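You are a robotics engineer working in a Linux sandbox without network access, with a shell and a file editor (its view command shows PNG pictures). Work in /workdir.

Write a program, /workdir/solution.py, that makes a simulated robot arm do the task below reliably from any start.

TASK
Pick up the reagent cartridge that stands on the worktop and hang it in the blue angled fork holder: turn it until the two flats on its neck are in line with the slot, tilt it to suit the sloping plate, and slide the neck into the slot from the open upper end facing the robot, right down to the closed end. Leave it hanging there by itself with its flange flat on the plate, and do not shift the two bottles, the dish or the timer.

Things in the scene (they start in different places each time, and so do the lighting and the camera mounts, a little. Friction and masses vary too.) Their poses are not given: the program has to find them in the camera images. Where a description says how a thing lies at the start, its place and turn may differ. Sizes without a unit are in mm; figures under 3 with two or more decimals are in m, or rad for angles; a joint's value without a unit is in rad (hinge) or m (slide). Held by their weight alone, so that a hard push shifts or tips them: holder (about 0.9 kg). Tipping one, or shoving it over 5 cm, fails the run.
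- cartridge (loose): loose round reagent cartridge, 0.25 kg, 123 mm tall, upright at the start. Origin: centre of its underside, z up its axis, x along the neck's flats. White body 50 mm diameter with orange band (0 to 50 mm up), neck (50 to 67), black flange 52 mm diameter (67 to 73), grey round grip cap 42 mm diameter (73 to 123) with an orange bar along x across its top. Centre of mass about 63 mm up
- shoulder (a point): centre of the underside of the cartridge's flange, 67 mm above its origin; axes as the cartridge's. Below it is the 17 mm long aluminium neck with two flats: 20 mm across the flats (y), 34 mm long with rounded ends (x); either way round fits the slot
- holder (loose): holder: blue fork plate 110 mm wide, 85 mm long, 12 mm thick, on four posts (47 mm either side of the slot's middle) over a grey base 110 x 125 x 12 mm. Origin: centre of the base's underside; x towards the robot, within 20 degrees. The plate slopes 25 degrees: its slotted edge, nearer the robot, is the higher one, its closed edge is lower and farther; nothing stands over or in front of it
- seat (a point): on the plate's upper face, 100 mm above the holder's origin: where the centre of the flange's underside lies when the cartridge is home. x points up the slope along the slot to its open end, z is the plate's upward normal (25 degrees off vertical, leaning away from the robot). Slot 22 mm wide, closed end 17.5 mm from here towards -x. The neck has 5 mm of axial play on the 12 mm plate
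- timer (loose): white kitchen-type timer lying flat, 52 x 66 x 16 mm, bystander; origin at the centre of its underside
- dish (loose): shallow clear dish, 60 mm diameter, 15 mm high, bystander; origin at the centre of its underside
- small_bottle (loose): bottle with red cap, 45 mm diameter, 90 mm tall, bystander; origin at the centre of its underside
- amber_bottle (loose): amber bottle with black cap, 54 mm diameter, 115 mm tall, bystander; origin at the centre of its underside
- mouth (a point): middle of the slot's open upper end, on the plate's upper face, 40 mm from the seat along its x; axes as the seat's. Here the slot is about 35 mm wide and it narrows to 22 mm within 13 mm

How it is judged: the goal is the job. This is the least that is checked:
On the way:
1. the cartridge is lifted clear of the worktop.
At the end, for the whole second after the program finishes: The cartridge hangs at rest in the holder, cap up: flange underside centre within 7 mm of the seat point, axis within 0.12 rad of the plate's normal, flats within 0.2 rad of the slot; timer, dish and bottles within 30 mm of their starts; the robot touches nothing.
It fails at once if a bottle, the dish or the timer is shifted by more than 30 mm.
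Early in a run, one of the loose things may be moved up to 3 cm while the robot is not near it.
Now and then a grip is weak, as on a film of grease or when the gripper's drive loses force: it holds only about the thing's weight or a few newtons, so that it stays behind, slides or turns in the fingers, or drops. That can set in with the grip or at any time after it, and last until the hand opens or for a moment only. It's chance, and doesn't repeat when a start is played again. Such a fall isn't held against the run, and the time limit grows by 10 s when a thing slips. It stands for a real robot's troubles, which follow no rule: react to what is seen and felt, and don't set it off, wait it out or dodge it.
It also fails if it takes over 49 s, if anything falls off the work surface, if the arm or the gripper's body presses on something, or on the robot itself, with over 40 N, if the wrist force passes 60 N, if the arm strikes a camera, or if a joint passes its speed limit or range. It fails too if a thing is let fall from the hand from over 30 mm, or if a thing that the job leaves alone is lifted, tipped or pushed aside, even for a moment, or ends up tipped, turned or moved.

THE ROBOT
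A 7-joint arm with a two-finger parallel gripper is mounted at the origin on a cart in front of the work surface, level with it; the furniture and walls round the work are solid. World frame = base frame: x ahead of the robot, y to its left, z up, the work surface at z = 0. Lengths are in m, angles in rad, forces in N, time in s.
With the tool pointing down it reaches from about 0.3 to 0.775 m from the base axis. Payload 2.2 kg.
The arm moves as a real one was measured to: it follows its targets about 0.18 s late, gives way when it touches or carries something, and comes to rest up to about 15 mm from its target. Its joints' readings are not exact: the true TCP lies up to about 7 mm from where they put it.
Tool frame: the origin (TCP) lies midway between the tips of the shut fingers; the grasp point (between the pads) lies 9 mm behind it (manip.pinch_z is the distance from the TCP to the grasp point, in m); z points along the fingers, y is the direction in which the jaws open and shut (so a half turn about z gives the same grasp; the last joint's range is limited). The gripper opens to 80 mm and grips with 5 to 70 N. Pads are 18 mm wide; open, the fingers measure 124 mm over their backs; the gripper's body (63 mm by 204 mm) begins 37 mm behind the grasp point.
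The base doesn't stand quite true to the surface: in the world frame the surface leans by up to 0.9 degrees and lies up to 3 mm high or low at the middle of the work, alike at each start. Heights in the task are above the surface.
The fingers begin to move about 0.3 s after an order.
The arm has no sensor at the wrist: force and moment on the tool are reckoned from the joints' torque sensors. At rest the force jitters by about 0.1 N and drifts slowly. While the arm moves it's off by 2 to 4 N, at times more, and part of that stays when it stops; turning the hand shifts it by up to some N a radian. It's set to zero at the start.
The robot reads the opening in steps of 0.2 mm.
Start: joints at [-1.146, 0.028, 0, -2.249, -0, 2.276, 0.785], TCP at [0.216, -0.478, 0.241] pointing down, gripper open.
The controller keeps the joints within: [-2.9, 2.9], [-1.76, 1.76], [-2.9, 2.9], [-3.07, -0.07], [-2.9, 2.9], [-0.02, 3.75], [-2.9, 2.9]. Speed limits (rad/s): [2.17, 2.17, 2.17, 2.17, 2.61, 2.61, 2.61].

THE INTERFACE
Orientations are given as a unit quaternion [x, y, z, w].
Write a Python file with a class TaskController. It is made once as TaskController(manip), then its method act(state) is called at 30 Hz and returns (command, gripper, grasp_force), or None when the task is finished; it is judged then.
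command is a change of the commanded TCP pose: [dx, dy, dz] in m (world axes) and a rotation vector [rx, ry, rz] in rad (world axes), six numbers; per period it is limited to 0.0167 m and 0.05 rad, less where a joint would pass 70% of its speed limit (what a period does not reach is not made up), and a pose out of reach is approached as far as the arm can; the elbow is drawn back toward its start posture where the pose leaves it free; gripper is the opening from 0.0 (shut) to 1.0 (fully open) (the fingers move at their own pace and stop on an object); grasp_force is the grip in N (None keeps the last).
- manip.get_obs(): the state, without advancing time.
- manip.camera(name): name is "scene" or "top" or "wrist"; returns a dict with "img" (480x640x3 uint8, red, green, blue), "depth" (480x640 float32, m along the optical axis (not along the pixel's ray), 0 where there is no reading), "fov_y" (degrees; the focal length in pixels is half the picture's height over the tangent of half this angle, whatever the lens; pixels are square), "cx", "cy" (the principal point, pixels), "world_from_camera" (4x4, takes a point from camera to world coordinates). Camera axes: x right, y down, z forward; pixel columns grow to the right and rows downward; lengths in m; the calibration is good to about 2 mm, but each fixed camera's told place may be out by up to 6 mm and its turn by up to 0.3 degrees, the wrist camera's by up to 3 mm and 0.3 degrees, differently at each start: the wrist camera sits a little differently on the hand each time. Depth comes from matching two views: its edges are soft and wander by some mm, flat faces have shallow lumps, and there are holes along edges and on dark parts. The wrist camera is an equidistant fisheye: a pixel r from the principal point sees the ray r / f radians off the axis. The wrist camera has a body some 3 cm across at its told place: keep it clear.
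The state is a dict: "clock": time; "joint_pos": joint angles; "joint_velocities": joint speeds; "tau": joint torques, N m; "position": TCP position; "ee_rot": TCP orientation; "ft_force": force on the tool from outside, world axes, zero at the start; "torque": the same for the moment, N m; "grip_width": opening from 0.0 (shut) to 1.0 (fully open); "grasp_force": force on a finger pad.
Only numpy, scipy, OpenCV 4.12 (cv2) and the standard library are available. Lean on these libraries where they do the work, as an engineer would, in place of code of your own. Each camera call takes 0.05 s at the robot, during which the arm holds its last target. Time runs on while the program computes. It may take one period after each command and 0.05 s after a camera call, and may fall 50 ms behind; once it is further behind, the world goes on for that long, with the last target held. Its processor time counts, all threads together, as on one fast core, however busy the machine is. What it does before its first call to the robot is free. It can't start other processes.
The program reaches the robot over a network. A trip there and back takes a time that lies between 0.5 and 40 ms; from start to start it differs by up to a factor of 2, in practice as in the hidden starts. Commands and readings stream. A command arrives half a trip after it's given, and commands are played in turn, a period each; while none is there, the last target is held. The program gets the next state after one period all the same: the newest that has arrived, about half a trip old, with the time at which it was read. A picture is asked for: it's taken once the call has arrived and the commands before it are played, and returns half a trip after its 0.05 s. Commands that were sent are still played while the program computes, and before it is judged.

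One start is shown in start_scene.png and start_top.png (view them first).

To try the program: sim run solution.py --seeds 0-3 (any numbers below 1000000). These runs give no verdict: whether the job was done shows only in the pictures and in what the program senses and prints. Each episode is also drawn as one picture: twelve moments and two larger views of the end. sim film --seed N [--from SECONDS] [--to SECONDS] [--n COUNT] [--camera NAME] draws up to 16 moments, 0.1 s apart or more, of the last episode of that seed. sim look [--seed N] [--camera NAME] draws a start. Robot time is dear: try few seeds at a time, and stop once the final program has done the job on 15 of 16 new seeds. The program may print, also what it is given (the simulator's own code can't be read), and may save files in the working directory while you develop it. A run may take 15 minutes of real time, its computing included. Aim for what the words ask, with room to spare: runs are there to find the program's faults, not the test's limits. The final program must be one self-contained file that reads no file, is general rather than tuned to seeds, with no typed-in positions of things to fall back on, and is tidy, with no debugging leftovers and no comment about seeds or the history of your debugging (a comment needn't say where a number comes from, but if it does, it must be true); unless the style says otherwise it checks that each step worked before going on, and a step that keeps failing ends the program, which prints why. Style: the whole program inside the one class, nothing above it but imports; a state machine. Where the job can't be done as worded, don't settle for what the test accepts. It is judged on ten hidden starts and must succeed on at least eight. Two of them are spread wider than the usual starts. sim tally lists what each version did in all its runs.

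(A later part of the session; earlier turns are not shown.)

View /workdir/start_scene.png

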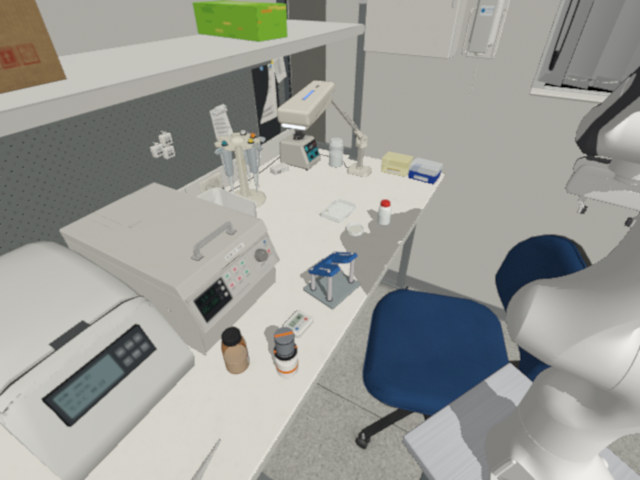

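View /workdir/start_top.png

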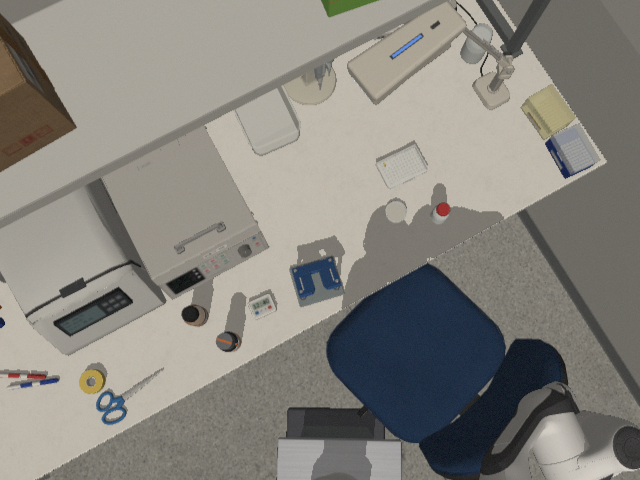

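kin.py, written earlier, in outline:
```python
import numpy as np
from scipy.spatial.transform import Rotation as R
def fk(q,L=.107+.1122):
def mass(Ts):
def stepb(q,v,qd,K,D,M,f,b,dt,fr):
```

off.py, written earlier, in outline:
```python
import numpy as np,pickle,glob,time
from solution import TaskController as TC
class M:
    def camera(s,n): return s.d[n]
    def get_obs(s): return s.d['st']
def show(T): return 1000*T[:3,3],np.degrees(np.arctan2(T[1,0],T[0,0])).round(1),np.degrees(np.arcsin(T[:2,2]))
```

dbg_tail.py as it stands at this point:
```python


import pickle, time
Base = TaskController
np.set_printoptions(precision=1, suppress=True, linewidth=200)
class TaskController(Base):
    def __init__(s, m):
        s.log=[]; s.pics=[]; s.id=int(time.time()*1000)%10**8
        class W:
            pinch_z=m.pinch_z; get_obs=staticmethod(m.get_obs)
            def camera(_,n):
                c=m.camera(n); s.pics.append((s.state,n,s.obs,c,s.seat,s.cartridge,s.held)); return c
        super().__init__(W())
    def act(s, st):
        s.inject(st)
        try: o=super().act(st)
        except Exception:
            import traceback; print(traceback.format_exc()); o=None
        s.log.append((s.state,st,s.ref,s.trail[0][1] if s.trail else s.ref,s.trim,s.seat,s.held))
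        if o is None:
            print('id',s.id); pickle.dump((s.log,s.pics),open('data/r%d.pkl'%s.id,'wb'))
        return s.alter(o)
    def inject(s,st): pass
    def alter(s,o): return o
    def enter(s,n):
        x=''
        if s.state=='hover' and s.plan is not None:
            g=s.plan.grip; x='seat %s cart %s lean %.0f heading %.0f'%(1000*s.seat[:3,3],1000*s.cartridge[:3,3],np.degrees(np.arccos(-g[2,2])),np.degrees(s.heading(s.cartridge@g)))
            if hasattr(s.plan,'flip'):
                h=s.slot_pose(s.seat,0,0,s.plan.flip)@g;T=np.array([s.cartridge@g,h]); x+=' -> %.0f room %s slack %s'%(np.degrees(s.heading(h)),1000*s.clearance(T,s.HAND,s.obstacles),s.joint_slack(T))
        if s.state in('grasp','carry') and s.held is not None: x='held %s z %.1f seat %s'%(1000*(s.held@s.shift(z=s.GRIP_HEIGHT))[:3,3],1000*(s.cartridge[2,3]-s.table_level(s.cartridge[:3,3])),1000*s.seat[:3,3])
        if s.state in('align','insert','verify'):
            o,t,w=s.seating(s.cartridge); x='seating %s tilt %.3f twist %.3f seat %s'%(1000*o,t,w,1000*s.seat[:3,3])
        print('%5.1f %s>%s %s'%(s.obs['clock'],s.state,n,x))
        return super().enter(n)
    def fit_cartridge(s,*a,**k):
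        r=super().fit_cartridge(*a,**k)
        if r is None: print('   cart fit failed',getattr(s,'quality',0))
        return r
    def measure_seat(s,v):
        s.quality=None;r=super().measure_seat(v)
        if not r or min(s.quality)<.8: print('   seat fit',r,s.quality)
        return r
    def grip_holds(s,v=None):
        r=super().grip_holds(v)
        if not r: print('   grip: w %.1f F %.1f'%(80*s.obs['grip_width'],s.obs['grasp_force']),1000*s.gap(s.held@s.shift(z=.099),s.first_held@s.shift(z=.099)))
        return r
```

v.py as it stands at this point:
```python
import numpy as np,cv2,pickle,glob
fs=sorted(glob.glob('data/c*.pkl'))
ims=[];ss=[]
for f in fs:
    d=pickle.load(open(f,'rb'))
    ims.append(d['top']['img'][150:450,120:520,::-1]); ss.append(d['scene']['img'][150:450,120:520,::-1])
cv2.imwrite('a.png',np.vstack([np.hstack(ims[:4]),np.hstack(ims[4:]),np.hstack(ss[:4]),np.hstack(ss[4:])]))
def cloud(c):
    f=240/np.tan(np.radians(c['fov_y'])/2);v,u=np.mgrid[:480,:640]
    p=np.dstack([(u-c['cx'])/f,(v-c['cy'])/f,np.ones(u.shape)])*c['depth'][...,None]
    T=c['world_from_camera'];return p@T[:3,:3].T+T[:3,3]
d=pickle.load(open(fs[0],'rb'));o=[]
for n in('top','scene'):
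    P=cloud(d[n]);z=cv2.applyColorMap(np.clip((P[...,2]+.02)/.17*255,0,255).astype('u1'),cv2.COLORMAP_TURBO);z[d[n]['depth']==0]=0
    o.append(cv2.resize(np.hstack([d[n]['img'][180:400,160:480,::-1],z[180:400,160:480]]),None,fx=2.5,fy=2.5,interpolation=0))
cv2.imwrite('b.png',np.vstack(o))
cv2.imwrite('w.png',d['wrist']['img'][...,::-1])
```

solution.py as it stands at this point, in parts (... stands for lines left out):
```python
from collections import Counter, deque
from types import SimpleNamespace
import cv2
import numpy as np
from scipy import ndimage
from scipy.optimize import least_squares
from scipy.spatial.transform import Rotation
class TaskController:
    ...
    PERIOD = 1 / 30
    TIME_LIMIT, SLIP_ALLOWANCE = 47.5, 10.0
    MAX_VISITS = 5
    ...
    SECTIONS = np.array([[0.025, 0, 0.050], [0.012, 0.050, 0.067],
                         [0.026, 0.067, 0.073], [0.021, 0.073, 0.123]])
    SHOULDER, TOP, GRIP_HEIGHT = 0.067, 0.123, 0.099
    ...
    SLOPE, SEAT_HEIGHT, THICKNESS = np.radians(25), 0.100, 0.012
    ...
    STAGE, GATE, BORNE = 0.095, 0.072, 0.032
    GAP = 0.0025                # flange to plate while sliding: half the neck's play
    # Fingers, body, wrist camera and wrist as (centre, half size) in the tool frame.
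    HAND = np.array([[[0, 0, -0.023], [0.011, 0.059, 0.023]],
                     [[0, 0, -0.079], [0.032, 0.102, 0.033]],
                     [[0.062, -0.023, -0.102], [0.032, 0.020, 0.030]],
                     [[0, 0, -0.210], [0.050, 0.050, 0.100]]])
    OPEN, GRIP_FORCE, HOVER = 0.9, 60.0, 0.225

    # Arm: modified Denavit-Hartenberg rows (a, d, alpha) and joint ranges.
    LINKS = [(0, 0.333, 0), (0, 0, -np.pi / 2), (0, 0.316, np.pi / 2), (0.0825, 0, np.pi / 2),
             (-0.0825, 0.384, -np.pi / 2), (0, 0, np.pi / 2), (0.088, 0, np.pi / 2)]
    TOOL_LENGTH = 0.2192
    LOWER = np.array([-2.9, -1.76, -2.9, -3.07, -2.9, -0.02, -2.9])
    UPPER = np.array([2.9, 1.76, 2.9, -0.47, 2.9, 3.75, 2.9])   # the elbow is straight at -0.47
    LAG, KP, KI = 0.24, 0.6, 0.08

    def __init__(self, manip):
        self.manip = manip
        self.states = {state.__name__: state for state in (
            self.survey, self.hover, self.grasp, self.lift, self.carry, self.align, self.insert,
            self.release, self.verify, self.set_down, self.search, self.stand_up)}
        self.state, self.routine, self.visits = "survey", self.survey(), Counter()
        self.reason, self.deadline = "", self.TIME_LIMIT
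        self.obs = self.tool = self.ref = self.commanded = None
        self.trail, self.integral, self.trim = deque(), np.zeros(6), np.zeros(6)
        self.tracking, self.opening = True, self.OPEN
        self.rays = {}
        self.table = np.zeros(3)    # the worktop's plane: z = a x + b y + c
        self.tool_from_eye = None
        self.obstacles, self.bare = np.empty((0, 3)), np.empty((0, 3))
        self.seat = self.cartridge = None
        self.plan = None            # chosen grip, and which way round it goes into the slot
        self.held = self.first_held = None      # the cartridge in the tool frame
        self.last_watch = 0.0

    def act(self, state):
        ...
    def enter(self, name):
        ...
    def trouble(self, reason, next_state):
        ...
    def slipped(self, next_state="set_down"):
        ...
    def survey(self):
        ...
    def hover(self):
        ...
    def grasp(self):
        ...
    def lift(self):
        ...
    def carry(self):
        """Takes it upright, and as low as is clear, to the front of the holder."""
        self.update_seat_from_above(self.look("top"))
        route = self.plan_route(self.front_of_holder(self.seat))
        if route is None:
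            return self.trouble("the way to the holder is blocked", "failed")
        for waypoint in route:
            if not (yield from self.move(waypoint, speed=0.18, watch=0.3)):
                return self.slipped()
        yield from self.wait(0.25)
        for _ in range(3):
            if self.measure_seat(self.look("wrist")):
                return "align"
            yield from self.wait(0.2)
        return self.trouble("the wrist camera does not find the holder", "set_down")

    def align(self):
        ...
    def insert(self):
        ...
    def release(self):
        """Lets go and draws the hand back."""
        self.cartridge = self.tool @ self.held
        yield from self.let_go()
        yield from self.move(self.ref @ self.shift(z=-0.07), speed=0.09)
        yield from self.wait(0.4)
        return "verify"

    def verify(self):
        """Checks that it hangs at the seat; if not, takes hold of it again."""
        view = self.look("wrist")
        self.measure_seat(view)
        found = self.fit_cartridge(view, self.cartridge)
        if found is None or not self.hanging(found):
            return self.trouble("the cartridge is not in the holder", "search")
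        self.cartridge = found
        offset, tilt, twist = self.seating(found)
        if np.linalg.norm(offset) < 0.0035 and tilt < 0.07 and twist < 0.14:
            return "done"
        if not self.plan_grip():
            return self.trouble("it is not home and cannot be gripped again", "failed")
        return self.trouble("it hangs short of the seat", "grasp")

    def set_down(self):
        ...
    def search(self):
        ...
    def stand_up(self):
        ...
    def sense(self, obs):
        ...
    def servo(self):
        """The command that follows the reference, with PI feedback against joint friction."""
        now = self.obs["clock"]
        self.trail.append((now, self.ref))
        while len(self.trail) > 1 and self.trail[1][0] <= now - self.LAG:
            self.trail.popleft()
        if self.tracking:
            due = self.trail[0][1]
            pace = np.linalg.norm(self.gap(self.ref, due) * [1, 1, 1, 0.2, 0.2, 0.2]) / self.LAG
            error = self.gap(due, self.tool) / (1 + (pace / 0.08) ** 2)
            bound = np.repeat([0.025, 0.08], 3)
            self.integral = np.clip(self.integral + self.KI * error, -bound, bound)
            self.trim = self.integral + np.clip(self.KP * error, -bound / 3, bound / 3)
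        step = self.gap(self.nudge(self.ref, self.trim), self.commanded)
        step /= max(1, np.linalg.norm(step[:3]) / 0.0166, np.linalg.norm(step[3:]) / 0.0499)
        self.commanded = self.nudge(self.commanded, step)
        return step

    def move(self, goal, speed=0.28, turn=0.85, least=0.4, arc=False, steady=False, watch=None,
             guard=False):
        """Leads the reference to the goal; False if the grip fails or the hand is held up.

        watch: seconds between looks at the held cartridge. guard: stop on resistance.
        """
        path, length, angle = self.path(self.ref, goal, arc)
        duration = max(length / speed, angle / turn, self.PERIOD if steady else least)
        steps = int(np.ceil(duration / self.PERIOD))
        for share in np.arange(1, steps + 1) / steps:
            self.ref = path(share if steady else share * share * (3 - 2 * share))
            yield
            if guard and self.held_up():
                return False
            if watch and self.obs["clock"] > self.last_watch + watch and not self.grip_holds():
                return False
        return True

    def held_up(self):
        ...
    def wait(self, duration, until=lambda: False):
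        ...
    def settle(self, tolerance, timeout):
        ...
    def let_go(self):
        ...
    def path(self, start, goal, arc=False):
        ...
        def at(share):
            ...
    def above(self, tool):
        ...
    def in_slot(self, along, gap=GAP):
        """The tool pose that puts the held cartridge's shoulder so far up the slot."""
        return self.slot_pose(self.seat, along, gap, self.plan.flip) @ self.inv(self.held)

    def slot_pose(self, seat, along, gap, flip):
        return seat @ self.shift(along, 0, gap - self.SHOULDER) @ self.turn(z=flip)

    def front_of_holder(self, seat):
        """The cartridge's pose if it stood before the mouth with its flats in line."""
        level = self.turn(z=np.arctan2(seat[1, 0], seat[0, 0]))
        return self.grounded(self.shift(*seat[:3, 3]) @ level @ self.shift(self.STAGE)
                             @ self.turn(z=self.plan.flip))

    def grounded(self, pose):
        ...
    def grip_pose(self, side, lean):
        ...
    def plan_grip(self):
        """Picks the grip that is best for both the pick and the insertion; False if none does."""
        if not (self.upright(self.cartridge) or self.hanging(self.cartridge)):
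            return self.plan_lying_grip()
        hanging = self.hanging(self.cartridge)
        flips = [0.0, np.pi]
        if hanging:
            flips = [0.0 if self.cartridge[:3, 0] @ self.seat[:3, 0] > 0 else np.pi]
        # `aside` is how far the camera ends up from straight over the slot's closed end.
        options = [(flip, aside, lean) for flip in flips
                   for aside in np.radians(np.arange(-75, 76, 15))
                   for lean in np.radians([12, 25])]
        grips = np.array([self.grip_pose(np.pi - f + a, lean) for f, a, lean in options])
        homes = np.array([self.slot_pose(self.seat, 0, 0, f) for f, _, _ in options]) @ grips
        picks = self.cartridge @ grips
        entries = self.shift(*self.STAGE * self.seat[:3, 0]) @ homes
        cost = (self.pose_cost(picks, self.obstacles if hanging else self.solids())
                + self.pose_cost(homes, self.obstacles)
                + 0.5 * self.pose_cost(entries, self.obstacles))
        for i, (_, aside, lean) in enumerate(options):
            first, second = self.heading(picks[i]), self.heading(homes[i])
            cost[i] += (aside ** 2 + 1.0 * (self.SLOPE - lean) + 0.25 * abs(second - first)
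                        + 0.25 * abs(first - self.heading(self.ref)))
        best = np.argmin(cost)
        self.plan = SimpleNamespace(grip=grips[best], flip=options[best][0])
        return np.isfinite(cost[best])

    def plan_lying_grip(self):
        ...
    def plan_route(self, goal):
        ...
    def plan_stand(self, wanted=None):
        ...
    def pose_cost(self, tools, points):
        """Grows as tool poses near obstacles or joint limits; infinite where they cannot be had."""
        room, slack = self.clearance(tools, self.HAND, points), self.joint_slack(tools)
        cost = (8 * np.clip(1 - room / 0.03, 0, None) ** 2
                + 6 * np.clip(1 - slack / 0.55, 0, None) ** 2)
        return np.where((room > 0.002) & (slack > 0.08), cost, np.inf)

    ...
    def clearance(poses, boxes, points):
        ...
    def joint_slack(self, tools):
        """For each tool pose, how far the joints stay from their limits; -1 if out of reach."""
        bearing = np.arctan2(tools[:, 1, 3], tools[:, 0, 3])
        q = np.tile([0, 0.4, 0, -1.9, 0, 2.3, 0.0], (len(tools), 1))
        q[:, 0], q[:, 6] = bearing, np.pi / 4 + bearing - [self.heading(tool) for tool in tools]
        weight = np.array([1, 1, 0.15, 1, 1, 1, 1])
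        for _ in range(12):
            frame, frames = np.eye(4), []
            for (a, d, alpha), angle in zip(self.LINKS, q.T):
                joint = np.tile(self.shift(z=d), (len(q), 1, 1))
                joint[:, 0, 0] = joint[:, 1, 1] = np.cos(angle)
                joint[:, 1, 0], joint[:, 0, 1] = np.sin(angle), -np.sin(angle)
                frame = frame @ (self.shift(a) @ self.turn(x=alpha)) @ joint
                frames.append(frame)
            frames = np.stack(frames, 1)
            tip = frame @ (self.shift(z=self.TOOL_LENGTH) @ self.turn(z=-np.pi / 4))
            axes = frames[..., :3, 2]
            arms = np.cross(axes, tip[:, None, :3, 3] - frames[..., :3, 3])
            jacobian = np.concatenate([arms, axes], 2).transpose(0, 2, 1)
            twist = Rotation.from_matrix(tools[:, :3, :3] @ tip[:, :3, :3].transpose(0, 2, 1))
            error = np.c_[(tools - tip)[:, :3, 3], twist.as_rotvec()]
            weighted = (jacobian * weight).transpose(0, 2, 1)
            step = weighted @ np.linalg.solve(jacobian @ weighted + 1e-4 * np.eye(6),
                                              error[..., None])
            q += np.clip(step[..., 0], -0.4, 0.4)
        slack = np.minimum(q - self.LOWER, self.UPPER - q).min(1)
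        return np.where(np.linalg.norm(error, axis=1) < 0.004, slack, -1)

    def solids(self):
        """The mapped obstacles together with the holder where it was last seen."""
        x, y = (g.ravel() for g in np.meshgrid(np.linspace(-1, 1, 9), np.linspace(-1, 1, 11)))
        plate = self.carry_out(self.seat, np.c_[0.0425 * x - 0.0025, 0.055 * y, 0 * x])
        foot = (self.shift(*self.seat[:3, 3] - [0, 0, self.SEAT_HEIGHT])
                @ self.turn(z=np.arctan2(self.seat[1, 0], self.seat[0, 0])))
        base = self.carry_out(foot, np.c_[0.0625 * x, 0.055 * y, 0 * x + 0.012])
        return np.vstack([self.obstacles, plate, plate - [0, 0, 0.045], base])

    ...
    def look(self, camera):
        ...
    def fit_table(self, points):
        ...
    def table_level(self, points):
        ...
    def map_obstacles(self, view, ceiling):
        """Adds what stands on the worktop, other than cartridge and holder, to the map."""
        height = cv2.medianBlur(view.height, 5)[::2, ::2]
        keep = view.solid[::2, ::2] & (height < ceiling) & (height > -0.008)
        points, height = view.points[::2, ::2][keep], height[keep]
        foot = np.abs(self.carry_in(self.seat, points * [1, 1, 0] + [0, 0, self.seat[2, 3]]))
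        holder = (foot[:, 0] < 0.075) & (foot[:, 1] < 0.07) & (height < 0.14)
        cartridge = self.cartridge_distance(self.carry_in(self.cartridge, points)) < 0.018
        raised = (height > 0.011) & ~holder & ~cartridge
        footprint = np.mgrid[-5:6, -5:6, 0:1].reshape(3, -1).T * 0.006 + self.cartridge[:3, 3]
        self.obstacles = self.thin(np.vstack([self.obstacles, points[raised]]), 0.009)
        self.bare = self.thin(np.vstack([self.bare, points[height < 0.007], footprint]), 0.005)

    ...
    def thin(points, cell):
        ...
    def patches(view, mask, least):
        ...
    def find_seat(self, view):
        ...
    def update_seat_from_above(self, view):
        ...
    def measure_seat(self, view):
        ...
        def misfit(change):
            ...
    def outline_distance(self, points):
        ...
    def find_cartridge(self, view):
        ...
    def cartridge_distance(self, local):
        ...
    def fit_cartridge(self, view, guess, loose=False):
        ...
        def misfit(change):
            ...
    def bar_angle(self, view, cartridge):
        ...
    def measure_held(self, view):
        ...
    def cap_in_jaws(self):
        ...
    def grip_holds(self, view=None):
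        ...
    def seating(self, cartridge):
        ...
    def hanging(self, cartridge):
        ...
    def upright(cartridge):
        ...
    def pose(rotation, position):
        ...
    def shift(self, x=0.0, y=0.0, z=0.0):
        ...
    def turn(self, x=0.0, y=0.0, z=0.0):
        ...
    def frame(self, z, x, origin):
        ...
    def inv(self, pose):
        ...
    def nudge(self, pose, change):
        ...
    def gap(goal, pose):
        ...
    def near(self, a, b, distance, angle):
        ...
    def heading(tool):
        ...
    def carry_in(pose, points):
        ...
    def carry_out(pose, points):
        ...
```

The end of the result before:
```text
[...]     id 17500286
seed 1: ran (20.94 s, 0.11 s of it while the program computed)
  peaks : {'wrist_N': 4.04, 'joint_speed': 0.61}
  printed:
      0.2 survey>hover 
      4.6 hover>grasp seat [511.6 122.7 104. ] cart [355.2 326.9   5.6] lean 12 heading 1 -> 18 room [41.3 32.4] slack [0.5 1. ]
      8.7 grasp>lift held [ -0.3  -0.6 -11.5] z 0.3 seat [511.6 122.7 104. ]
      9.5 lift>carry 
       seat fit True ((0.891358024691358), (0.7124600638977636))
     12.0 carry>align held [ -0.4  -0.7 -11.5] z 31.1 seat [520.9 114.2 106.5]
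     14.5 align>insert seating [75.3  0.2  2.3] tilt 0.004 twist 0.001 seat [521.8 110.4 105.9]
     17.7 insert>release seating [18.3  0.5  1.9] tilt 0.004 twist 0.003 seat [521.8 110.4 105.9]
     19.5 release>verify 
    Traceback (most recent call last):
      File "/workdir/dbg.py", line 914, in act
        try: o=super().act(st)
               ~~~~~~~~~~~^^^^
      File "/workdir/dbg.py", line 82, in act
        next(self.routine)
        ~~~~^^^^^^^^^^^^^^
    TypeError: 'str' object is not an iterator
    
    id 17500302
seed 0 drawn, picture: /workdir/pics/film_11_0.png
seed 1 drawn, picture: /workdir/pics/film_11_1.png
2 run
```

```bash
cd /workdir; ls -la data/r*; ulimit -f; sim film --seed 0 --from 8 --to 14 --n 12
```

View /workdir/pics/film_11_0.png

```text
-rw-r--r-- 1 agent agent 67108864 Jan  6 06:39 data/r17500286.pkl
-rw-r--r-- 1 agent agent 52022629 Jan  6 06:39 data/r17500302.pkl
unlimited
picture: /workdir/pics/part_0_0.png
```

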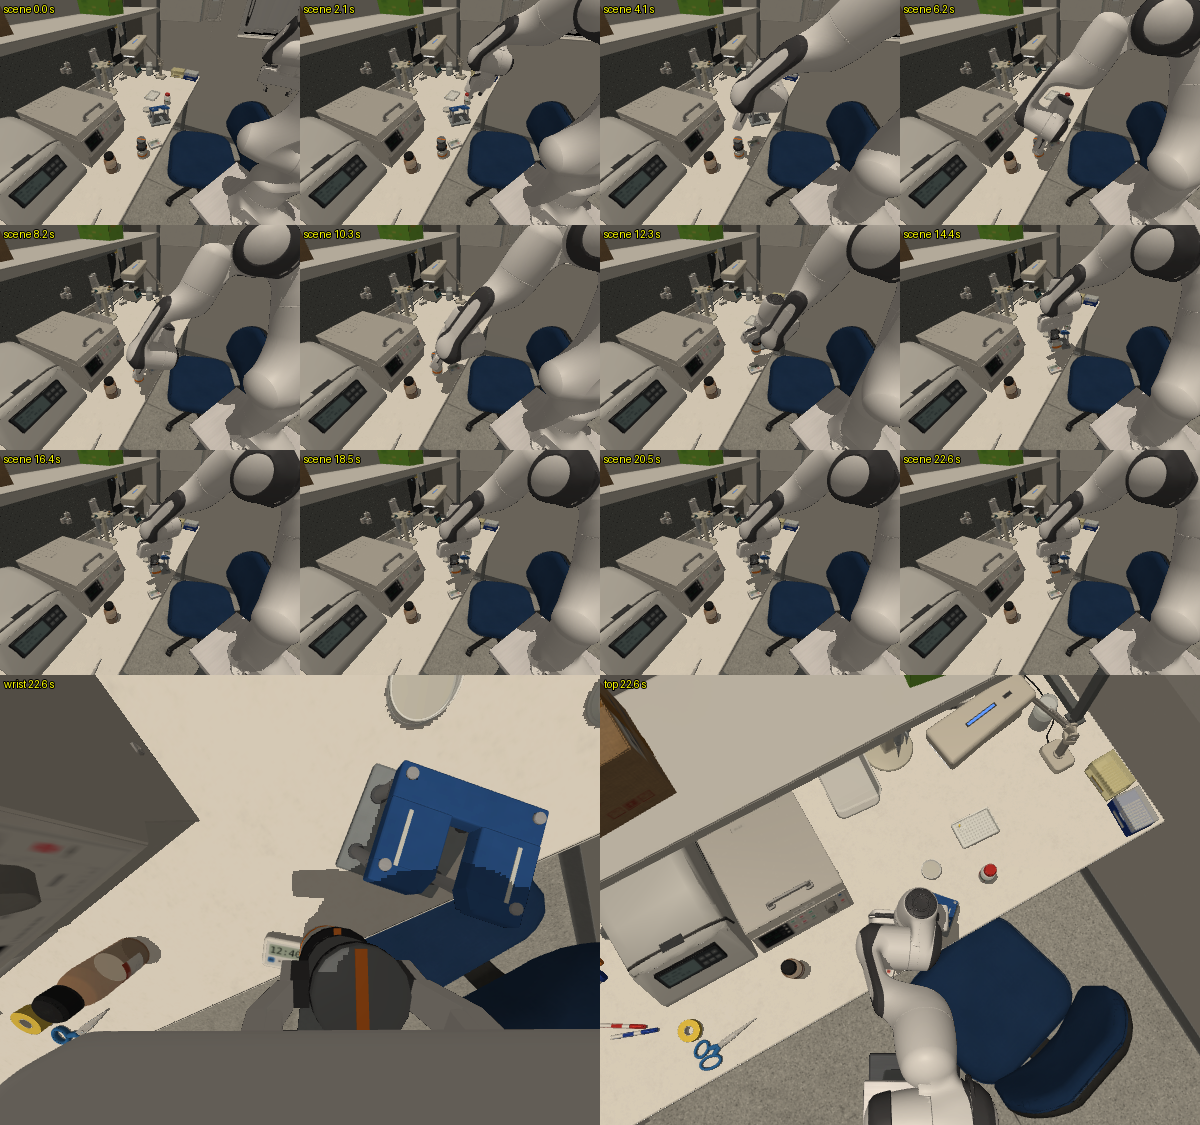

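```bash
cd /workdir; cat > v6.py <<'E'
import pickle,sys
from kin import *
np.set_printoptions(precision=2,suppress=True,linewidth=200)
u=pickle._Unpickler(open('data/r17500286.pkl','rb'))
try: u.load()
except Exception as e: pass
log=u.memo[0];print(len(log))
for s,st,ref,due,trim,seat,held in log[:360:7]:
    J=fk(st['joint_pos'])[1]
    print('%-6s %5.2f'%(s,st['clock']),st['joint_pos'],(1000*(due[:3,3]-st['position'])).round(),(1000*trim).round(),'v %.2f'%np.abs(st['joint_velocities']).max(),'%.3f'%np.linalg.svd(J)[1][-1])
def down(yaw,b=0): return R.from_euler('z',yaw)*R.from_euler('x',np.pi)*R.from_euler('y',b)
for r in(.4,.45,.5,.55,.6,.65,.7,.75):
  o=[]
  for b in(25,0,-13,-25):
    q=np.array([0,.4,0,-1.9,0,2.3,.8])
    for i in range(40):
        T,J,_=fk(q);J[:,2]=0;q=q+np.clip(np.linalg.pinv(J,1e-3)@np.r_[[r,0,.125]-T[:3,3],(down(0,np.radians(b))*R.from_matrix(T[:3,:3]).inv()).as_rotvec()],-.2,.2)
    o.append(q[[1,3,5]])
  print(r,*o)
E
python3 v6.py
```

```text
600
survey  0.00 [-1.15  0.03  0.   -2.25 -0.    2.28  0.79] [0. 0. 0.] [0. 0. 0. 0. 0. 0.] v 0.00 0.212
hover   0.38 [-1.15  0.03  0.   -2.25 -0.    2.28  0.79] [-0. -0.  0.] [-0. -0.  0.  0.  0. -0.] v 0.01 0.212
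hover   0.61 [-1.13  0.03  0.02 -2.25 -0.    2.28  0.79] [-3. -1. -0.] [-0. -0. -0.  0. -0.  0.] v 0.12 0.212
hover   0.84 [-1.09  0.03  0.05 -2.25  0.01  2.27  0.76] [-6. -3. -1.] [-1. -0. -0.  1. -1. -0.] v 0.22 0.212
hover   1.07 [-1.03  0.03  0.11 -2.25  0.05  2.26  0.69] [-10.  -6.  -1.] [-1. -0. -0.  1. -1. -0.] v 0.36 0.211
hover   1.31 [-0.95  0.03  0.17 -2.25  0.1   2.26  0.59] [-13.  -8.  -3.] [-1. -0. -0.  1. -1. -0.] v 0.46 0.209
hover   1.54 [-0.86  0.03  0.24 -2.26  0.18  2.27  0.48] [-14. -12.  -1.] [-1. -1. -0.  1. -1. -1.] v 0.55 0.206
hover   1.77 [-0.75  0.02  0.31 -2.29  0.26  2.31  0.34] [-15. -14.   2.] [-1. -1. -0.  1. -1. -1.] v 0.61 0.202
hover   2.01 [-0.62 -0.    0.37 -2.34  0.36  2.37  0.19] [-14. -17.   2.] [-2. -1. -0.  1. -2. -1.] v 0.64 0.196
hover   2.24 [-0.49 -0.03  0.42 -2.4   0.46  2.45  0.04] [-11. -19.   2.] [-2. -2. -0.  1. -2. -1.] v 0.63 0.189
hover   2.48 [-0.35 -0.06  0.45 -2.46  0.56  2.54 -0.1 ] [ -7. -18.   2.] [-2. -2.  0.  0. -2. -1.] v 0.60 0.181
hover   2.71 [-0.21 -0.09  0.47 -2.51  0.64  2.62 -0.22] [ -5. -15.   2.] [-2. -3.  0. -0. -4. -2.] v 0.55 0.174
hover   2.94 [-0.1  -0.11  0.47 -2.55  0.71  2.69 -0.31] [ -3. -10.   2.] [-3. -4.  1. -1. -7. -1.] v 0.41 0.167
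hover   3.17 [-0.02 -0.12  0.45 -2.57  0.74  2.74 -0.35] [-3. -5.  3.] [ -5.  -8.   2.  -1. -21.   7.] v 0.28 0.160
hover   3.41 [ 0.03 -0.13  0.4  -2.59  0.75  2.75 -0.39] [-2.  2.  1.] [ -6.  -4.   2.   1. -19.   7.] v 0.21 0.159
hover   3.84 [ 0.08 -0.14  0.36 -2.59  0.75  2.76 -0.38] [-2.  1. -0.] [ -5.  -5.   2.   0. -17.   6.] v 0.25 0.156
grasp   4.08 [ 0.09 -0.14  0.36 -2.6   0.7   2.83 -0.22] [-1.  5. -5.] [ -5.  -3.  -0.  -2. -11.   6.] v 0.90 0.140
grasp   4.31 [ 0.11 -0.12  0.36 -2.6   0.65  2.88 -0.09] [ 3.  2. -2.] [ -4.  -3.  -0.  -3. -10.  -9.] v 0.32 0.129
grasp   4.54 [ 0.15 -0.05  0.34 -2.61  0.66  2.95 -0.08] [ 3.  1. -0.] [ -4.  -3.  -0.  -2. -11.  -4.] v 0.35 0.105
grasp   4.78 [ 0.19  0.04  0.33 -2.61  0.84  3.04 -0.23] [9. 4. 1.] [ -3.  -2.   0.  -3. -11.  -1.] v 1.09 0.072
grasp   5.01 [ 0.16  0.16  0.41 -2.56  1.11  3.13 -0.5 ] [13.  5. -0.] [  0.  -1.   0.  -2. -12.   2.] v 1.15 0.050
grasp   5.24 [ 0.06  0.27  0.52 -2.49  1.31  3.21 -0.73] [11.  3. -2.] [  8.   1.  -1.   4. -12.   7.] v 0.68 0.036
grasp   5.47 [ 0.01  0.33  0.56 -2.45  1.34  3.22 -0.79] [-0.  2.  1.] [  4.   2.  -0.   2. -14.   4.] v 0.15 0.034
grasp   5.78 [-0.    0.34  0.58 -2.44  1.35  3.23 -0.81] [-1. -1.  1.] [  3.  -0.   0.  -1. -10.   2.] v 0.02 0.032
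grasp   6.02 [-0.02  0.34  0.61 -2.44  1.36  3.25 -0.82] [-1. -1. -1.] [ 2. -1. -1. -2. -6.  4.] v 0.36 0.029
grasp   6.25 [-0.14  0.37  0.74 -2.44  1.42  3.31 -0.89] [ 3.  0. -2.] [ 5. -0. -2.  4. -5.  6.] v 0.38 0.017
grasp   6.48 [-0.2   0.4   0.79 -2.44  1.37  3.33 -0.89] [-1.  2.  1.] [ 4.  1. -1.  4. -6. -2.] v 0.37 0.021
grasp   6.72 [-0.21  0.41  0.8  -2.44  1.29  3.33 -0.81] [-7. -2. -0.] [-2. -0. -1. -2.  1. -7.] v 0.42 0.031
grasp   6.95 [-0.21  0.41  0.8  -2.47  1.2   3.34 -0.71] [-4. -4.  2.] [-4. -3.  1. -6. -2. -8.] v 0.41 0.041
grasp   7.18 [-0.22  0.41  0.8  -2.49  1.1   3.34 -0.62] [-2. -3.  4.] [-4. -5.  4. -8. -4. -9.] v 0.39 0.052
grasp   7.49 [-0.23  0.39  0.8  -2.51  1.01  3.34 -0.53] [-2. -2.  1.] [ -5.  -5.   4. -10.  -2.  -8.] v 0.27 0.061
grasp   7.72 [-0.25  0.39  0.81 -2.54  0.93  3.35 -0.46] [-1. -0.  1.] [ -6.  -5.   4.  -9.  -4. -10.] v 0.40 0.071
grasp   8.03 [-0.28  0.39  0.82 -2.56  0.81  3.36 -0.36] [-1.  1.  1.] [-6. -4.  4. -7. -5. -9.] v 0.25 0.084
grasp   8.27 [-0.29  0.39  0.82 -2.57  0.76  3.36 -0.31] [ 1. -2.  1.] [-6. -4.  4. -7. -5. -9.] v 0.29 0.089
grasp   8.50 [-0.29  0.39  0.81 -2.58  0.69  3.36 -0.24] [ 1. -3.  1.] [-6. -4.  4. -7. -5. -9.] v 0.30 0.094
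grasp   8.73 [-0.29  0.39  0.79 -2.59  0.62  3.36 -0.18] [ 1. -3.  1.] [-6. -4.  4. -7. -5. -9.] v 0.29 0.098
lift    9.05 [-0.28  0.38  0.77 -2.6   0.55  3.36 -0.12] [ 0. -1.  1.] [ -5.  -6.   5. -15.  -5. -10.] v 0.14 0.099
lift    9.28 [-0.28  0.36  0.76 -2.61  0.51  3.34 -0.08] [-0.  1.  4.] [ -5.  -5.   8. -14.  -7.  -8.] v 0.25 0.095
lift    9.52 [-0.28  0.32  0.76 -2.62  0.46  3.32 -0.02] [-0. -1.  2.] [ -5.  -6.   9. -14.  -5.  -9.] v 0.21 0.086
carry   9.90 [-0.3   0.3   0.76 -2.63  0.41  3.31  0.02] [ 1.  2. -1.] [ -5.  -5.   7. -12.  -6.  -8.] v 0.13 0.081
carry  10.21 [-0.48  0.23  0.95 -2.63  0.39  3.23  0.06] [-3. -4. -3.] [ -6.  -7.   7. -23.  -6. -11.] v 1.00 0.057
carry  10.53 [-0.61  0.15  1.06 -2.65  0.4   3.18  0.08] [ 1.  2. -1.] [ -6.  -6.   6. -19.  -6. -11.] v 0.11 0.038
carry  10.76 [-0.55  0.14  0.95 -2.66  0.39  3.18  0.17] [ 8. -8.  4.] [ -5.  -6.   7. -19.  -8. -11.] v 1.10 0.037
carry  11.07 [-0.3   0.12  0.61 -2.66  0.22  3.19  0.4 ] [ 4. -1.  8.] [ -5.  -6.   7. -18.  -8. -14.] v 1.22 0.039
carry  11.38 [ 0.01  0.11  0.22 -2.66  0.    3.19  0.67] [ 26. -59.   8.] [ -2. -13.   8. -15. -10. -53.] v 0.95 0.043
carry  11.68 [ 0.32  0.1  -0.18 -2.66 -0.24  3.19  0.97] [ 39. -77.   7.] [  7. -23.  10.  -8. -14. -87.] v 1.33 0.043
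carry  11.92 [ 0.4   0.1  -0.31 -2.65 -0.29  3.19  1.08] [ 35. -69.   2.] [  23.  -33.   11.    4.  -12. -107.] v 0.22 0.042
align  12.31 [ 0.3   0.13 -0.22 -2.59 -0.2   3.15  1.05] [ 14. -63.  -3.] [  33.  -33.    7.   -5.   -7. -107.] v 0.13 0.058
align  12.54 [ 0.23  0.14 -0.13 -2.56 -0.11  3.11  0.98] [ 12. -64.   2.] [  27.  -33.    9.   -7.  -12. -107.] v 0.93 0.075
align  12.85 [ 0.08  0.14  0.03 -2.48  0.12  2.92  0.78] [ 13. -61.   4.] [  27.  -33.   10.  -20.   -3. -107.] v 0.88 0.146
align  13.17 [ 0.02  0.15  0.05 -2.35  0.21  2.63  0.71] [ 17. -60.  -4.] [  32.  -33.    7.  -60.   31. -107.] v 0.51 0.216
align  13.40 [ 0.02  0.18  0.05 -2.27  0.2   2.49  0.71] [ 14. -64.  -5.] [  33.  -33.    4. -107.   55. -107.] v 0.35 0.213
0.4 [-0.01 -2.98  3.4 ] [-0.04 -2.73  2.68] [ 0.04 -2.56  2.37] [ 0.15 -2.39  2.11]
0.45 [ 0.08 -2.82  3.34] [ 0.07 -2.57  2.64] [ 0.16 -2.39  2.33] [ 0.27 -2.22  2.05]
0.5 [ 0.18 -2.67  3.28] [ 0.19 -2.4   2.59] [ 0.28 -2.22  2.27] [ 0.39 -2.03  1.98]
0.55 [ 0.27 -2.51  3.21] [ 0.3  -2.22  2.53] [ 0.4  -2.02  2.19] [ 0.52 -1.81  1.9 ]
0.6 [ 0.36 -2.34  3.14] [ 0.42 -2.03  2.45] [ 0.52 -1.81  2.11] [ 0.66 -1.57  1.8 ]
0.65 [ 0.46 -2.16  3.06] [ 0.54 -1.82  2.37] [ 0.67 -1.57  2.01] [ 0.84 -1.26  1.66]
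0.7 [ 0.57 -1.96  2.97] [ 0.68 -1.58  2.26] [ 0.84 -1.26  1.88] [ 1.14 -0.73  1.42]
0.75 [ 0.69 -1.74  2.87] [ 0.86 -1.27  2.13] [ 1.15 -0.71  1.63] [ 1.73 -0.3   0.8 ]
```

```bash
cd /workdir; rm data/r*.pkl; cat > ed.py <<'E'
s=open('solution.py').read()
def rep(a,b):
    global s
    assert s.count(a)==1,(s.count(a),a)
    s=s.replace(a,b)
def save(): open('solution.py','w').write(s)
E
cat > p2.py <<'E'
from ed import *
rep('''    LOWER = np.array([-2.9, -1.76, -2.9, -3.07, -2.9, -0.02, -2.9])
    UPPER = np.array([2.9, 1.76, 2.9, -0.47, 2.9, 3.75, 2.9])   # the elbow is straight at -0.47
''','''    # The ranges of joints 4 and 6 end early, near where the elbow and the wrist are straight.
    LOWER = np.array([-2.9, -1.76, -2.9, -3.07, -2.9, -0.02, -2.9])
    UPPER = np.array([2.9, 1.76, 2.9, -0.47, 2.9, 3.25, 2.9])
    JOINT_STEP = 0.55 * PERIOD * np.array([2.17] * 4 + [2.61] * 3)
''')
rep("# Arm: modified Denavit-Hartenberg rows (a, d, alpha) and joint ranges.","# Arm: modified Denavit-Hartenberg rows (a, d, alpha).")
rep('''        self.rays = {}
''','''        self.links = [self.shift(a) @ self.turn(x=alpha) @ self.shift(z=d)
                      for a, d, alpha in self.LINKS]
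        self.rays = {}
''')
rep('''        """Checks that it hangs at the seat; if not, takes hold of it again."""
''','''        """Checks that it hangs at the seat; if not, takes hold of it again."""
        yield from self.wait(0.3)
''')
rep('''speed=0.09)
        yield from self.wait(0.4)
''','''speed=0.09)
''')
rep('''        if self.tracking:
''','''        if self.tracking and np.linalg.norm(self.obs["ft_force"]) < 20:
''')
rep('''            bound = np.repeat([0.025, 0.08], 3)
            self.integral = np.clip(self.integral + self.KI * error, -bound, bound)
            self.trim = self.integral + np.clip(self.KP * error, -bound / 3, bound / 3)
''','''            bound = np.repeat([0.015, 0.08], 3)
            error = np.clip(error, -bound, bound)
            self.integral = self.integral + self.KI * error
            self.trim = self.integral + self.KP * error
''')
rep('''        steps = int(np.ceil(duration / self.PERIOD))
        for share in np.arange(1, steps + 1) / steps:
            self.ref = path(share if steady else share * share * (3 - 2 * share))
            yield
''','''        stride, share = 1 / np.ceil(duration / self.PERIOD), 0.0

        def at(progress):
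            return path(progress if steady else progress ** 2 * (3 - 2 * progress))

        while share < 1 - 1e-6:
            jacobian = self.kinematics(self.obs["joint_pos"][None])[1][0]
            step = np.linalg.pinv(jacobian) @ self.gap(at(min(share + stride, 1)), self.ref)
            share = min(share + stride / max(1, np.max(np.abs(step) / self.JOINT_STEP)), 1)
            self.ref = at(share)
            yield
''')
rep("np.radians([12, 25])]","np.radians([0, 11, 22])]")
rep('''        cost = (self.pose_cost(picks, self.obstacles if hanging else self.solids())
                + self.pose_cost(homes, self.obstacles)
                + 0.5 * self.pose_cost(entries, self.obstacles))
''','''        fronts = np.array([self.front_of_holder(f) for f, _, _ in options]) @ grips
        cost = self.pose_cost(homes, self.obstacles) + 0.5 * self.pose_cost(entries, self.obstacles)
        if not hanging:
            cost += self.pose_cost(picks, self.solids())
            cost += 0.5 * self.limit_cost(self.joint_slack(self.shift(z=0.03) @ fronts))
''')
rep("aside ** 2 + 1.0 * (self.SLOPE - lean) + 0.25","aside ** 2 + 2 * abs(lean - 0.2) + 0.25")
rep("self.front_of_holder(self.seat))","self.front_of_holder(self.plan.flip))")
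rep('''    def front_of_holder(self, seat):''','''    def front_of_holder(self, flip):''')
rep('''        level = self.turn(z=np.arctan2(seat[1, 0], seat[0, 0]))
        return self.grounded(self.shift(*seat[:3, 3]) @ level @ self.shift(self.STAGE)
                             @ self.turn(z=self.plan.flip))
''','''        return self.holder_foot() @ self.shift(self.STAGE) @ self.turn(z=flip)

    def holder_foot(self):
        return self.grounded(self.shift(*self.seat[:3, 3])
                             @ self.turn(z=np.arctan2(self.seat[1, 0], self.seat[0, 0])))
''')
rep('''        foot = (self.shift(*self.seat[:3, 3] - [0, 0, self.SEAT_HEIGHT])
                @ self.turn(z=np.arctan2(self.seat[1, 0], self.seat[0, 0])))
        base = self.carry_out(foot, ''','''        base = self.carry_out(self.holder_foot(), ''')
rep("self.carry_in(self.seat, points * [1, 1, 0] + [0, 0, self.seat[2, 3]])","self.carry_in(self.holder_foot(), points)")
rep('''        cost = (8 * np.clip(1 - room / 0.03, 0, None) ** 2
                + 6 * np.clip(1 - slack / 0.55, 0, None) ** 2)
        return np.where((room > 0.002) & (slack > 0.08), cost, np.inf)
''','''        cost = 8 * np.clip(1 - room / 0.03, 0, None) ** 2 + self.limit_cost(slack)
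        return np.where((room > 0.002) & (slack > 0.08), cost, np.inf)

    @staticmethod
    def limit_cost(slack):
        return 6 * np.clip(1 - slack / 0.55, 0, 1.5) ** 2
''')
a=s.index("            frame, frames = np.eye(4), []");b=s.index("            twist = Rotation.from_matrix(tools")
rep(s[a:b],"            tip, jacobian = self.kinematics(q)\n")
rep('''    def solids(self):''','''    def kinematics(self, q):
        """Tool poses and Jacobians for rows of joint angles."""
        joints = np.tile(np.eye(4), q.shape + (1, 1))
        joints[..., 0, 0] = joints[..., 1, 1] = np.cos(q)
        joints[..., 1, 0], joints[..., 0, 1] = np.sin(q), -np.sin(q)
        frames = self.links @ joints
        for i in range(1, 7):
            frames[:, i] = frames[:, i - 1] @ frames[:, i]
        tip = frames[:, -1] @ (self.shift(z=self.TOOL_LENGTH) @ self.turn(z=-np.pi / 4))
        axes = frames[..., :3, 2]
        arms = np.cross(axes, tip[:, None, :3, 3] - frames[..., :3, 3])
        return tip, np.concatenate([arms, axes], 2).transpose(0, 2, 1)

    def solids(self):''')
save()
E
python3 p2.py
python3 - <<'E'
s=open('dbg_tail.py').read()
s=s.replace("pickle.dump((s.log,s.pics),open('data/r%d.pkl'%s.id,'wb'))","pickle.dump(s.log,open('data/r%d.pkl'%s.id,'wb'))\n            for i in range(0,len(s.pics),20): pickle.dump(s.pics[i:i+20],open('data/r%d_%03d.pics'%(s.id,i),'wb'))")
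open('dbg_tail.py','w').write(s)
E
cat > off3.py <<'E'
from off import *
for f in sorted(glob.glob('data/c*.pkl')):
    m,c=start(pickle.load(open(f,'rb')));C=c.cartridge;print(show(c.seat)[:2],show(C)[0])
    for y in range(0,180,30):
        c.cartridge=c.pose(c.turn(z=np.radians(y))[:3,:3],C[:3,3]);t=time.time();ok=c.plan_grip();t=time.time()-t;g=c.plan.grip
        h=c.slot_pose(c.seat,0,0,c.plan.flip)@g;T=np.array([c.cartridge@g,c.shift(z=.03)@c.front_of_holder(c.plan.flip)@g,h])
        c.held=c.inv(g);r0=c.ref;c.ref=T[0];r=c.plan_route(c.front_of_holder(c.plan.flip));c.ref=r0
        print('  ',y,ok,'lean %.0f aside %.0f'%(np.degrees(np.arccos(-g[2,2])),(np.degrees(np.arctan2(g[1,0],g[0,0])+c.plan.flip))%360-180),np.degrees([c.heading(x) for x in T]),1000*c.clearance(T,c.HAND,c.obstacles),100*c.joint_slack(T),'h',r and round(r[0][2,3]-T[0,2,3],3),'%.2f'%t)
E
OMP_NUM_THREADS=1 python3 off3.py | sed 's/np.float..//g'; df -h . | tail -1
```

```text
(array([622.6, 102.4, 101.9]), (163.3)) [496.6 244.5   0.6]
   0 True lean 11 aside 45 [45.  28.3 26.6] [41.  60.3 31.9] [ 38.5  43.7 111.3] h 0.062 0.13
   30 True lean 11 aside -30 [  0.  -46.7 -45.5] [26.9 30.5 29.8] [ 40.6  60.8 107.5] h 0.062 0.13
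   60 True lean 11 aside -30 [ 30.  -46.7 -45.5] [37.1 30.5 29.8] [ 36.2  60.8 107.5] h 0.062 0.14
   90 True lean 11 aside -30 [ 60.  -46.7 -45.5] [25.7 30.5 29.8] [ 43.3  60.8 107.5] h 0.034 0.13
   120 True lean 11 aside 60 [-0.  43.3 41.2] [26.9 66.5 48. ] [ 40.6  47.7 109.5] h 0.062 0.12
   150 True lean 11 aside 45 [15.  28.3 26.6] [31.9 60.3 31.9] [ 37.   43.7 111.3] h 0.062 0.12
(array([662. ,  39.5, 105.4]), (-177.6)) [482.9 278.5   5.6]
   0 True lean 11 aside 45 [45.  47.4 45.7] [ 25.5 100.   79. ] [39.3 56.6 85.3] h 0.059 0.08
   30 True lean 11 aside 15 [45.  17.4 16.8] [ 25.5 100.   64. ] [39.3 47.2 92.4] h 0.031 0.08
   60 True lean 11 aside -15 [ 45.  -12.6 -12. ] [25.5 78.7 57.6] [39.3 47.6 92.2] h 0.031 0.07
   90 True lean 11 aside -45 [ 45.  -42.6 -40.9] [25.5 71.7 88.2] [39.3 57.6 84.7] h 0.031 0.11
   120 True lean 11 aside -75 [ 45.  -72.6 -70.2] [ 25.5  94.9 100. ] [39.3 50.  70.2] h 0.059 0.11
   150 True lean 11 aside 75 [45.  77.4 75.1] [ 25.5 100.   83.4] [39.3 70.7 71.2] h 0.059 0.12
(array([628. , -35.4, 100. ]), (159.0)) [445.6 202.8   3. ]
   0 True lean 11 aside -30 [-30.  -51.  -49.8] [ 41.1 100.  100. ] [ 45.   55.  107.9] h 0.058 0.12
   30 True lean 0 aside 0 [ 30. -21. -21.] [ 54.8 100.  100. ] [57.  69.9 90.3] h 0.058 0.12
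   60 True lean 0 aside 0 [ 60. -21. -21.] [ 63.2 100.  100. ] [57.  69.9 90.3] h 0.058 0.11
   90 True lean 0 aside 30 [-60.   9.   9.] [ 57.4 100.   63.2] [57.  69.9 90.3] h 0.058 0.12
   120 True lean 0 aside 0 [-60. -21. -21.] [ 57.4 100.  100. ] [57.  69.9 90.3] h 0.058 0.12
   150 True lean 11 aside -15 [-45.  -36.  -35.4] [ 54.8 100.  100. ] [ 49.4  48.6 109.9] h 0.058 0.13
(array([512.8, 122.4, 104. ]), (-160.7)) [352.4 350.1   4.3]
   0 True lean 11 aside 0 [ 0.  19.3 19.3] [ 30.9 100.   33.1] [ 41.5  30.4 101.5] h 0.061 0.10
   30 True lean 0 aside -15 [15.   4.3  4.3] [ 38. 100.  26.] [ 58.3  44.6 119.5] h 0.061 0.08
   60 True lean 0 aside -15 [45.   4.3  4.3] [ 44.5 100.   26. ] [ 58.3  44.6 119.5] h 0.061 0.11
   90 True lean 0 aside -15 [75.   4.3  4.3] [ 50.2 100.   26. ] [ 58.3  44.6 119.5] h 0.061 0.07
   120 True lean 11 aside 0 [120.   19.3  19.3] [ 31.9 100.   33.1] [ 56.1  30.4 101.5] h 0.061 0.08
   150 True lean 11 aside 15 [-15.   34.3  33.7] [ 23.2 100.   29.8] [ 48.6  33.8 102.5] h 0.061 0.09
(array([704.3, -16.9, 107.5]), (176.8)) [464.  273.6   6.6]
   0 True lean 11 aside 45 [45.  41.8 40.1] [ 39.3 100.   56.8] [36.7 62.4 51.2] h 0.032 0.08
   30 True lean 11 aside 15 [45.  11.8 11.2] [ 39.3 100.   82.1] [36.7 53.4 61.8] h 0.032 0.08
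   60 True lean 11 aside 0 [60.  -3.2 -3.2] [ 32.1 100.   93.3] [40.9 52.5 62.9] h 0.032 0.09
   90 True lean 11 aside -30 [ 60.  -33.2 -32. ] [ 32.1 100.   96.1] [40.9 58.3 56.8] h 0.032 0.08
   120 True lean 22 aside -45 [ 75.  -48.2 -44.8] [ 24.1 100.  100. ] [40.2 53.5 76.1] h 0.032 0.12
   150 True lean 11 aside 45 [15.  41.8 40.1] [ 20.6 100.   56.8] [36.9 62.4 51.2] h 0.032 0.12
(array([670.3,  31.4,  97.1]), (163.2)) [486.7 331.7  -1.9]
   0 True lean 0 aside 30 [210.   13.2  13.2] [16.  65.4 92.4] [61.8 75.5 58.9] h 0.15 0.13
   30 True lean 0 aside 0 [210.  -16.8 -16.8] [16.  57.3 92.3] [61.8 75.5 58.9] h 0.15 0.12
   60 True lean 0 aside -30 [210.  -46.8 -46.8] [ 16.   55.3 100. ] [61.8 75.5 58.9] h 0.15 0.12
   90 True lean 0 aside -60 [210.  -76.8 -76.8] [ 16.   95.6 100. ] [61.8 67.2 58.9] h 0.15 0.12
   120 True lean 0 aside 75 [195.   58.2  58.2] [  9.   69.3 100. ] [70.8 75.5 58.9] h 0.15 0.12
   150 True lean 0 aside 60 [210.   43.2  43.2] [16.  62.3 92.5] [61.8 75.5 58.9] h 0.15 0.14
(array([628.1,  70.7,  96.1]), (171.3)) [470.7 212.3  -4.9]
   0 True lean 11 aside -30 [-30.  -38.7 -37.5] [35.2 59.4 50.8] [ 46.2  52.9 106.3] h 0.033 0.12
   30 True lean 0 aside 0 [30.  -8.7 -8.7] [46.9 61.3 38.9] [58.8 69.2 87.6] h 0.033 0.12
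   60 True lean 0 aside 0 [60.  -8.7 -8.7] [54.  61.3 38.9] [58.8 69.2 87.6] h 0.033 0.12
   90 True lean 0 aside 30 [-60.   21.3  21.3] [27.6 69.5 37.3] [58.8 69.2 87.6] h 0.033 0.10
   120 True lean 11 aside 15 [-45.    6.3   5.7] [28.6 76.2 42.2] [ 51.9  40.1 109.6] h 0.033 0.12
   150 True lean 11 aside -15 [-45.  -23.7 -23.1] [28.6 59.3 34.9] [ 51.9  46.7 108.3] h 0.033 0.12
(array([664. ,   7.5, 104.2]), (169.8)) [469.1 286.    3.7]
   0 True lean 11 aside 45 [45.  34.8 33.1] [ 27.4 100.  100. ] [37.5 52.3 88.8] h 0.032 0.12
   30 True lean 11 aside 30 [60.  19.8 18.6] [ 29.3 100.  100. ] [41.5 48.  92.1] h 0.032 0.12
   60 True lean 11 aside 0 [ 60.  -10.2 -10.2] [ 29.3  94.  100. ] [41.5 47.1 93.4] h 0.032 0.13
   90 True lean 11 aside -30 [ 60.  -40.2 -39. ] [ 29.3  84.9 100. ] [41.5 56.2 87.4] h 0.032 0.12
   120 True lean 11 aside -60 [ 60.  -70.2 -68.1] [ 29.3 100.  100. ] [41.5 56.1 74.3] h 0.032 0.13
   150 True lean 11 aside 45 [195.   34.8  33.1] [ 25.3 100.  100. ] [76.7 52.3 88.8] h 0.06 0.14
/dev/vda        252G  2.0G   80G   3% /
```

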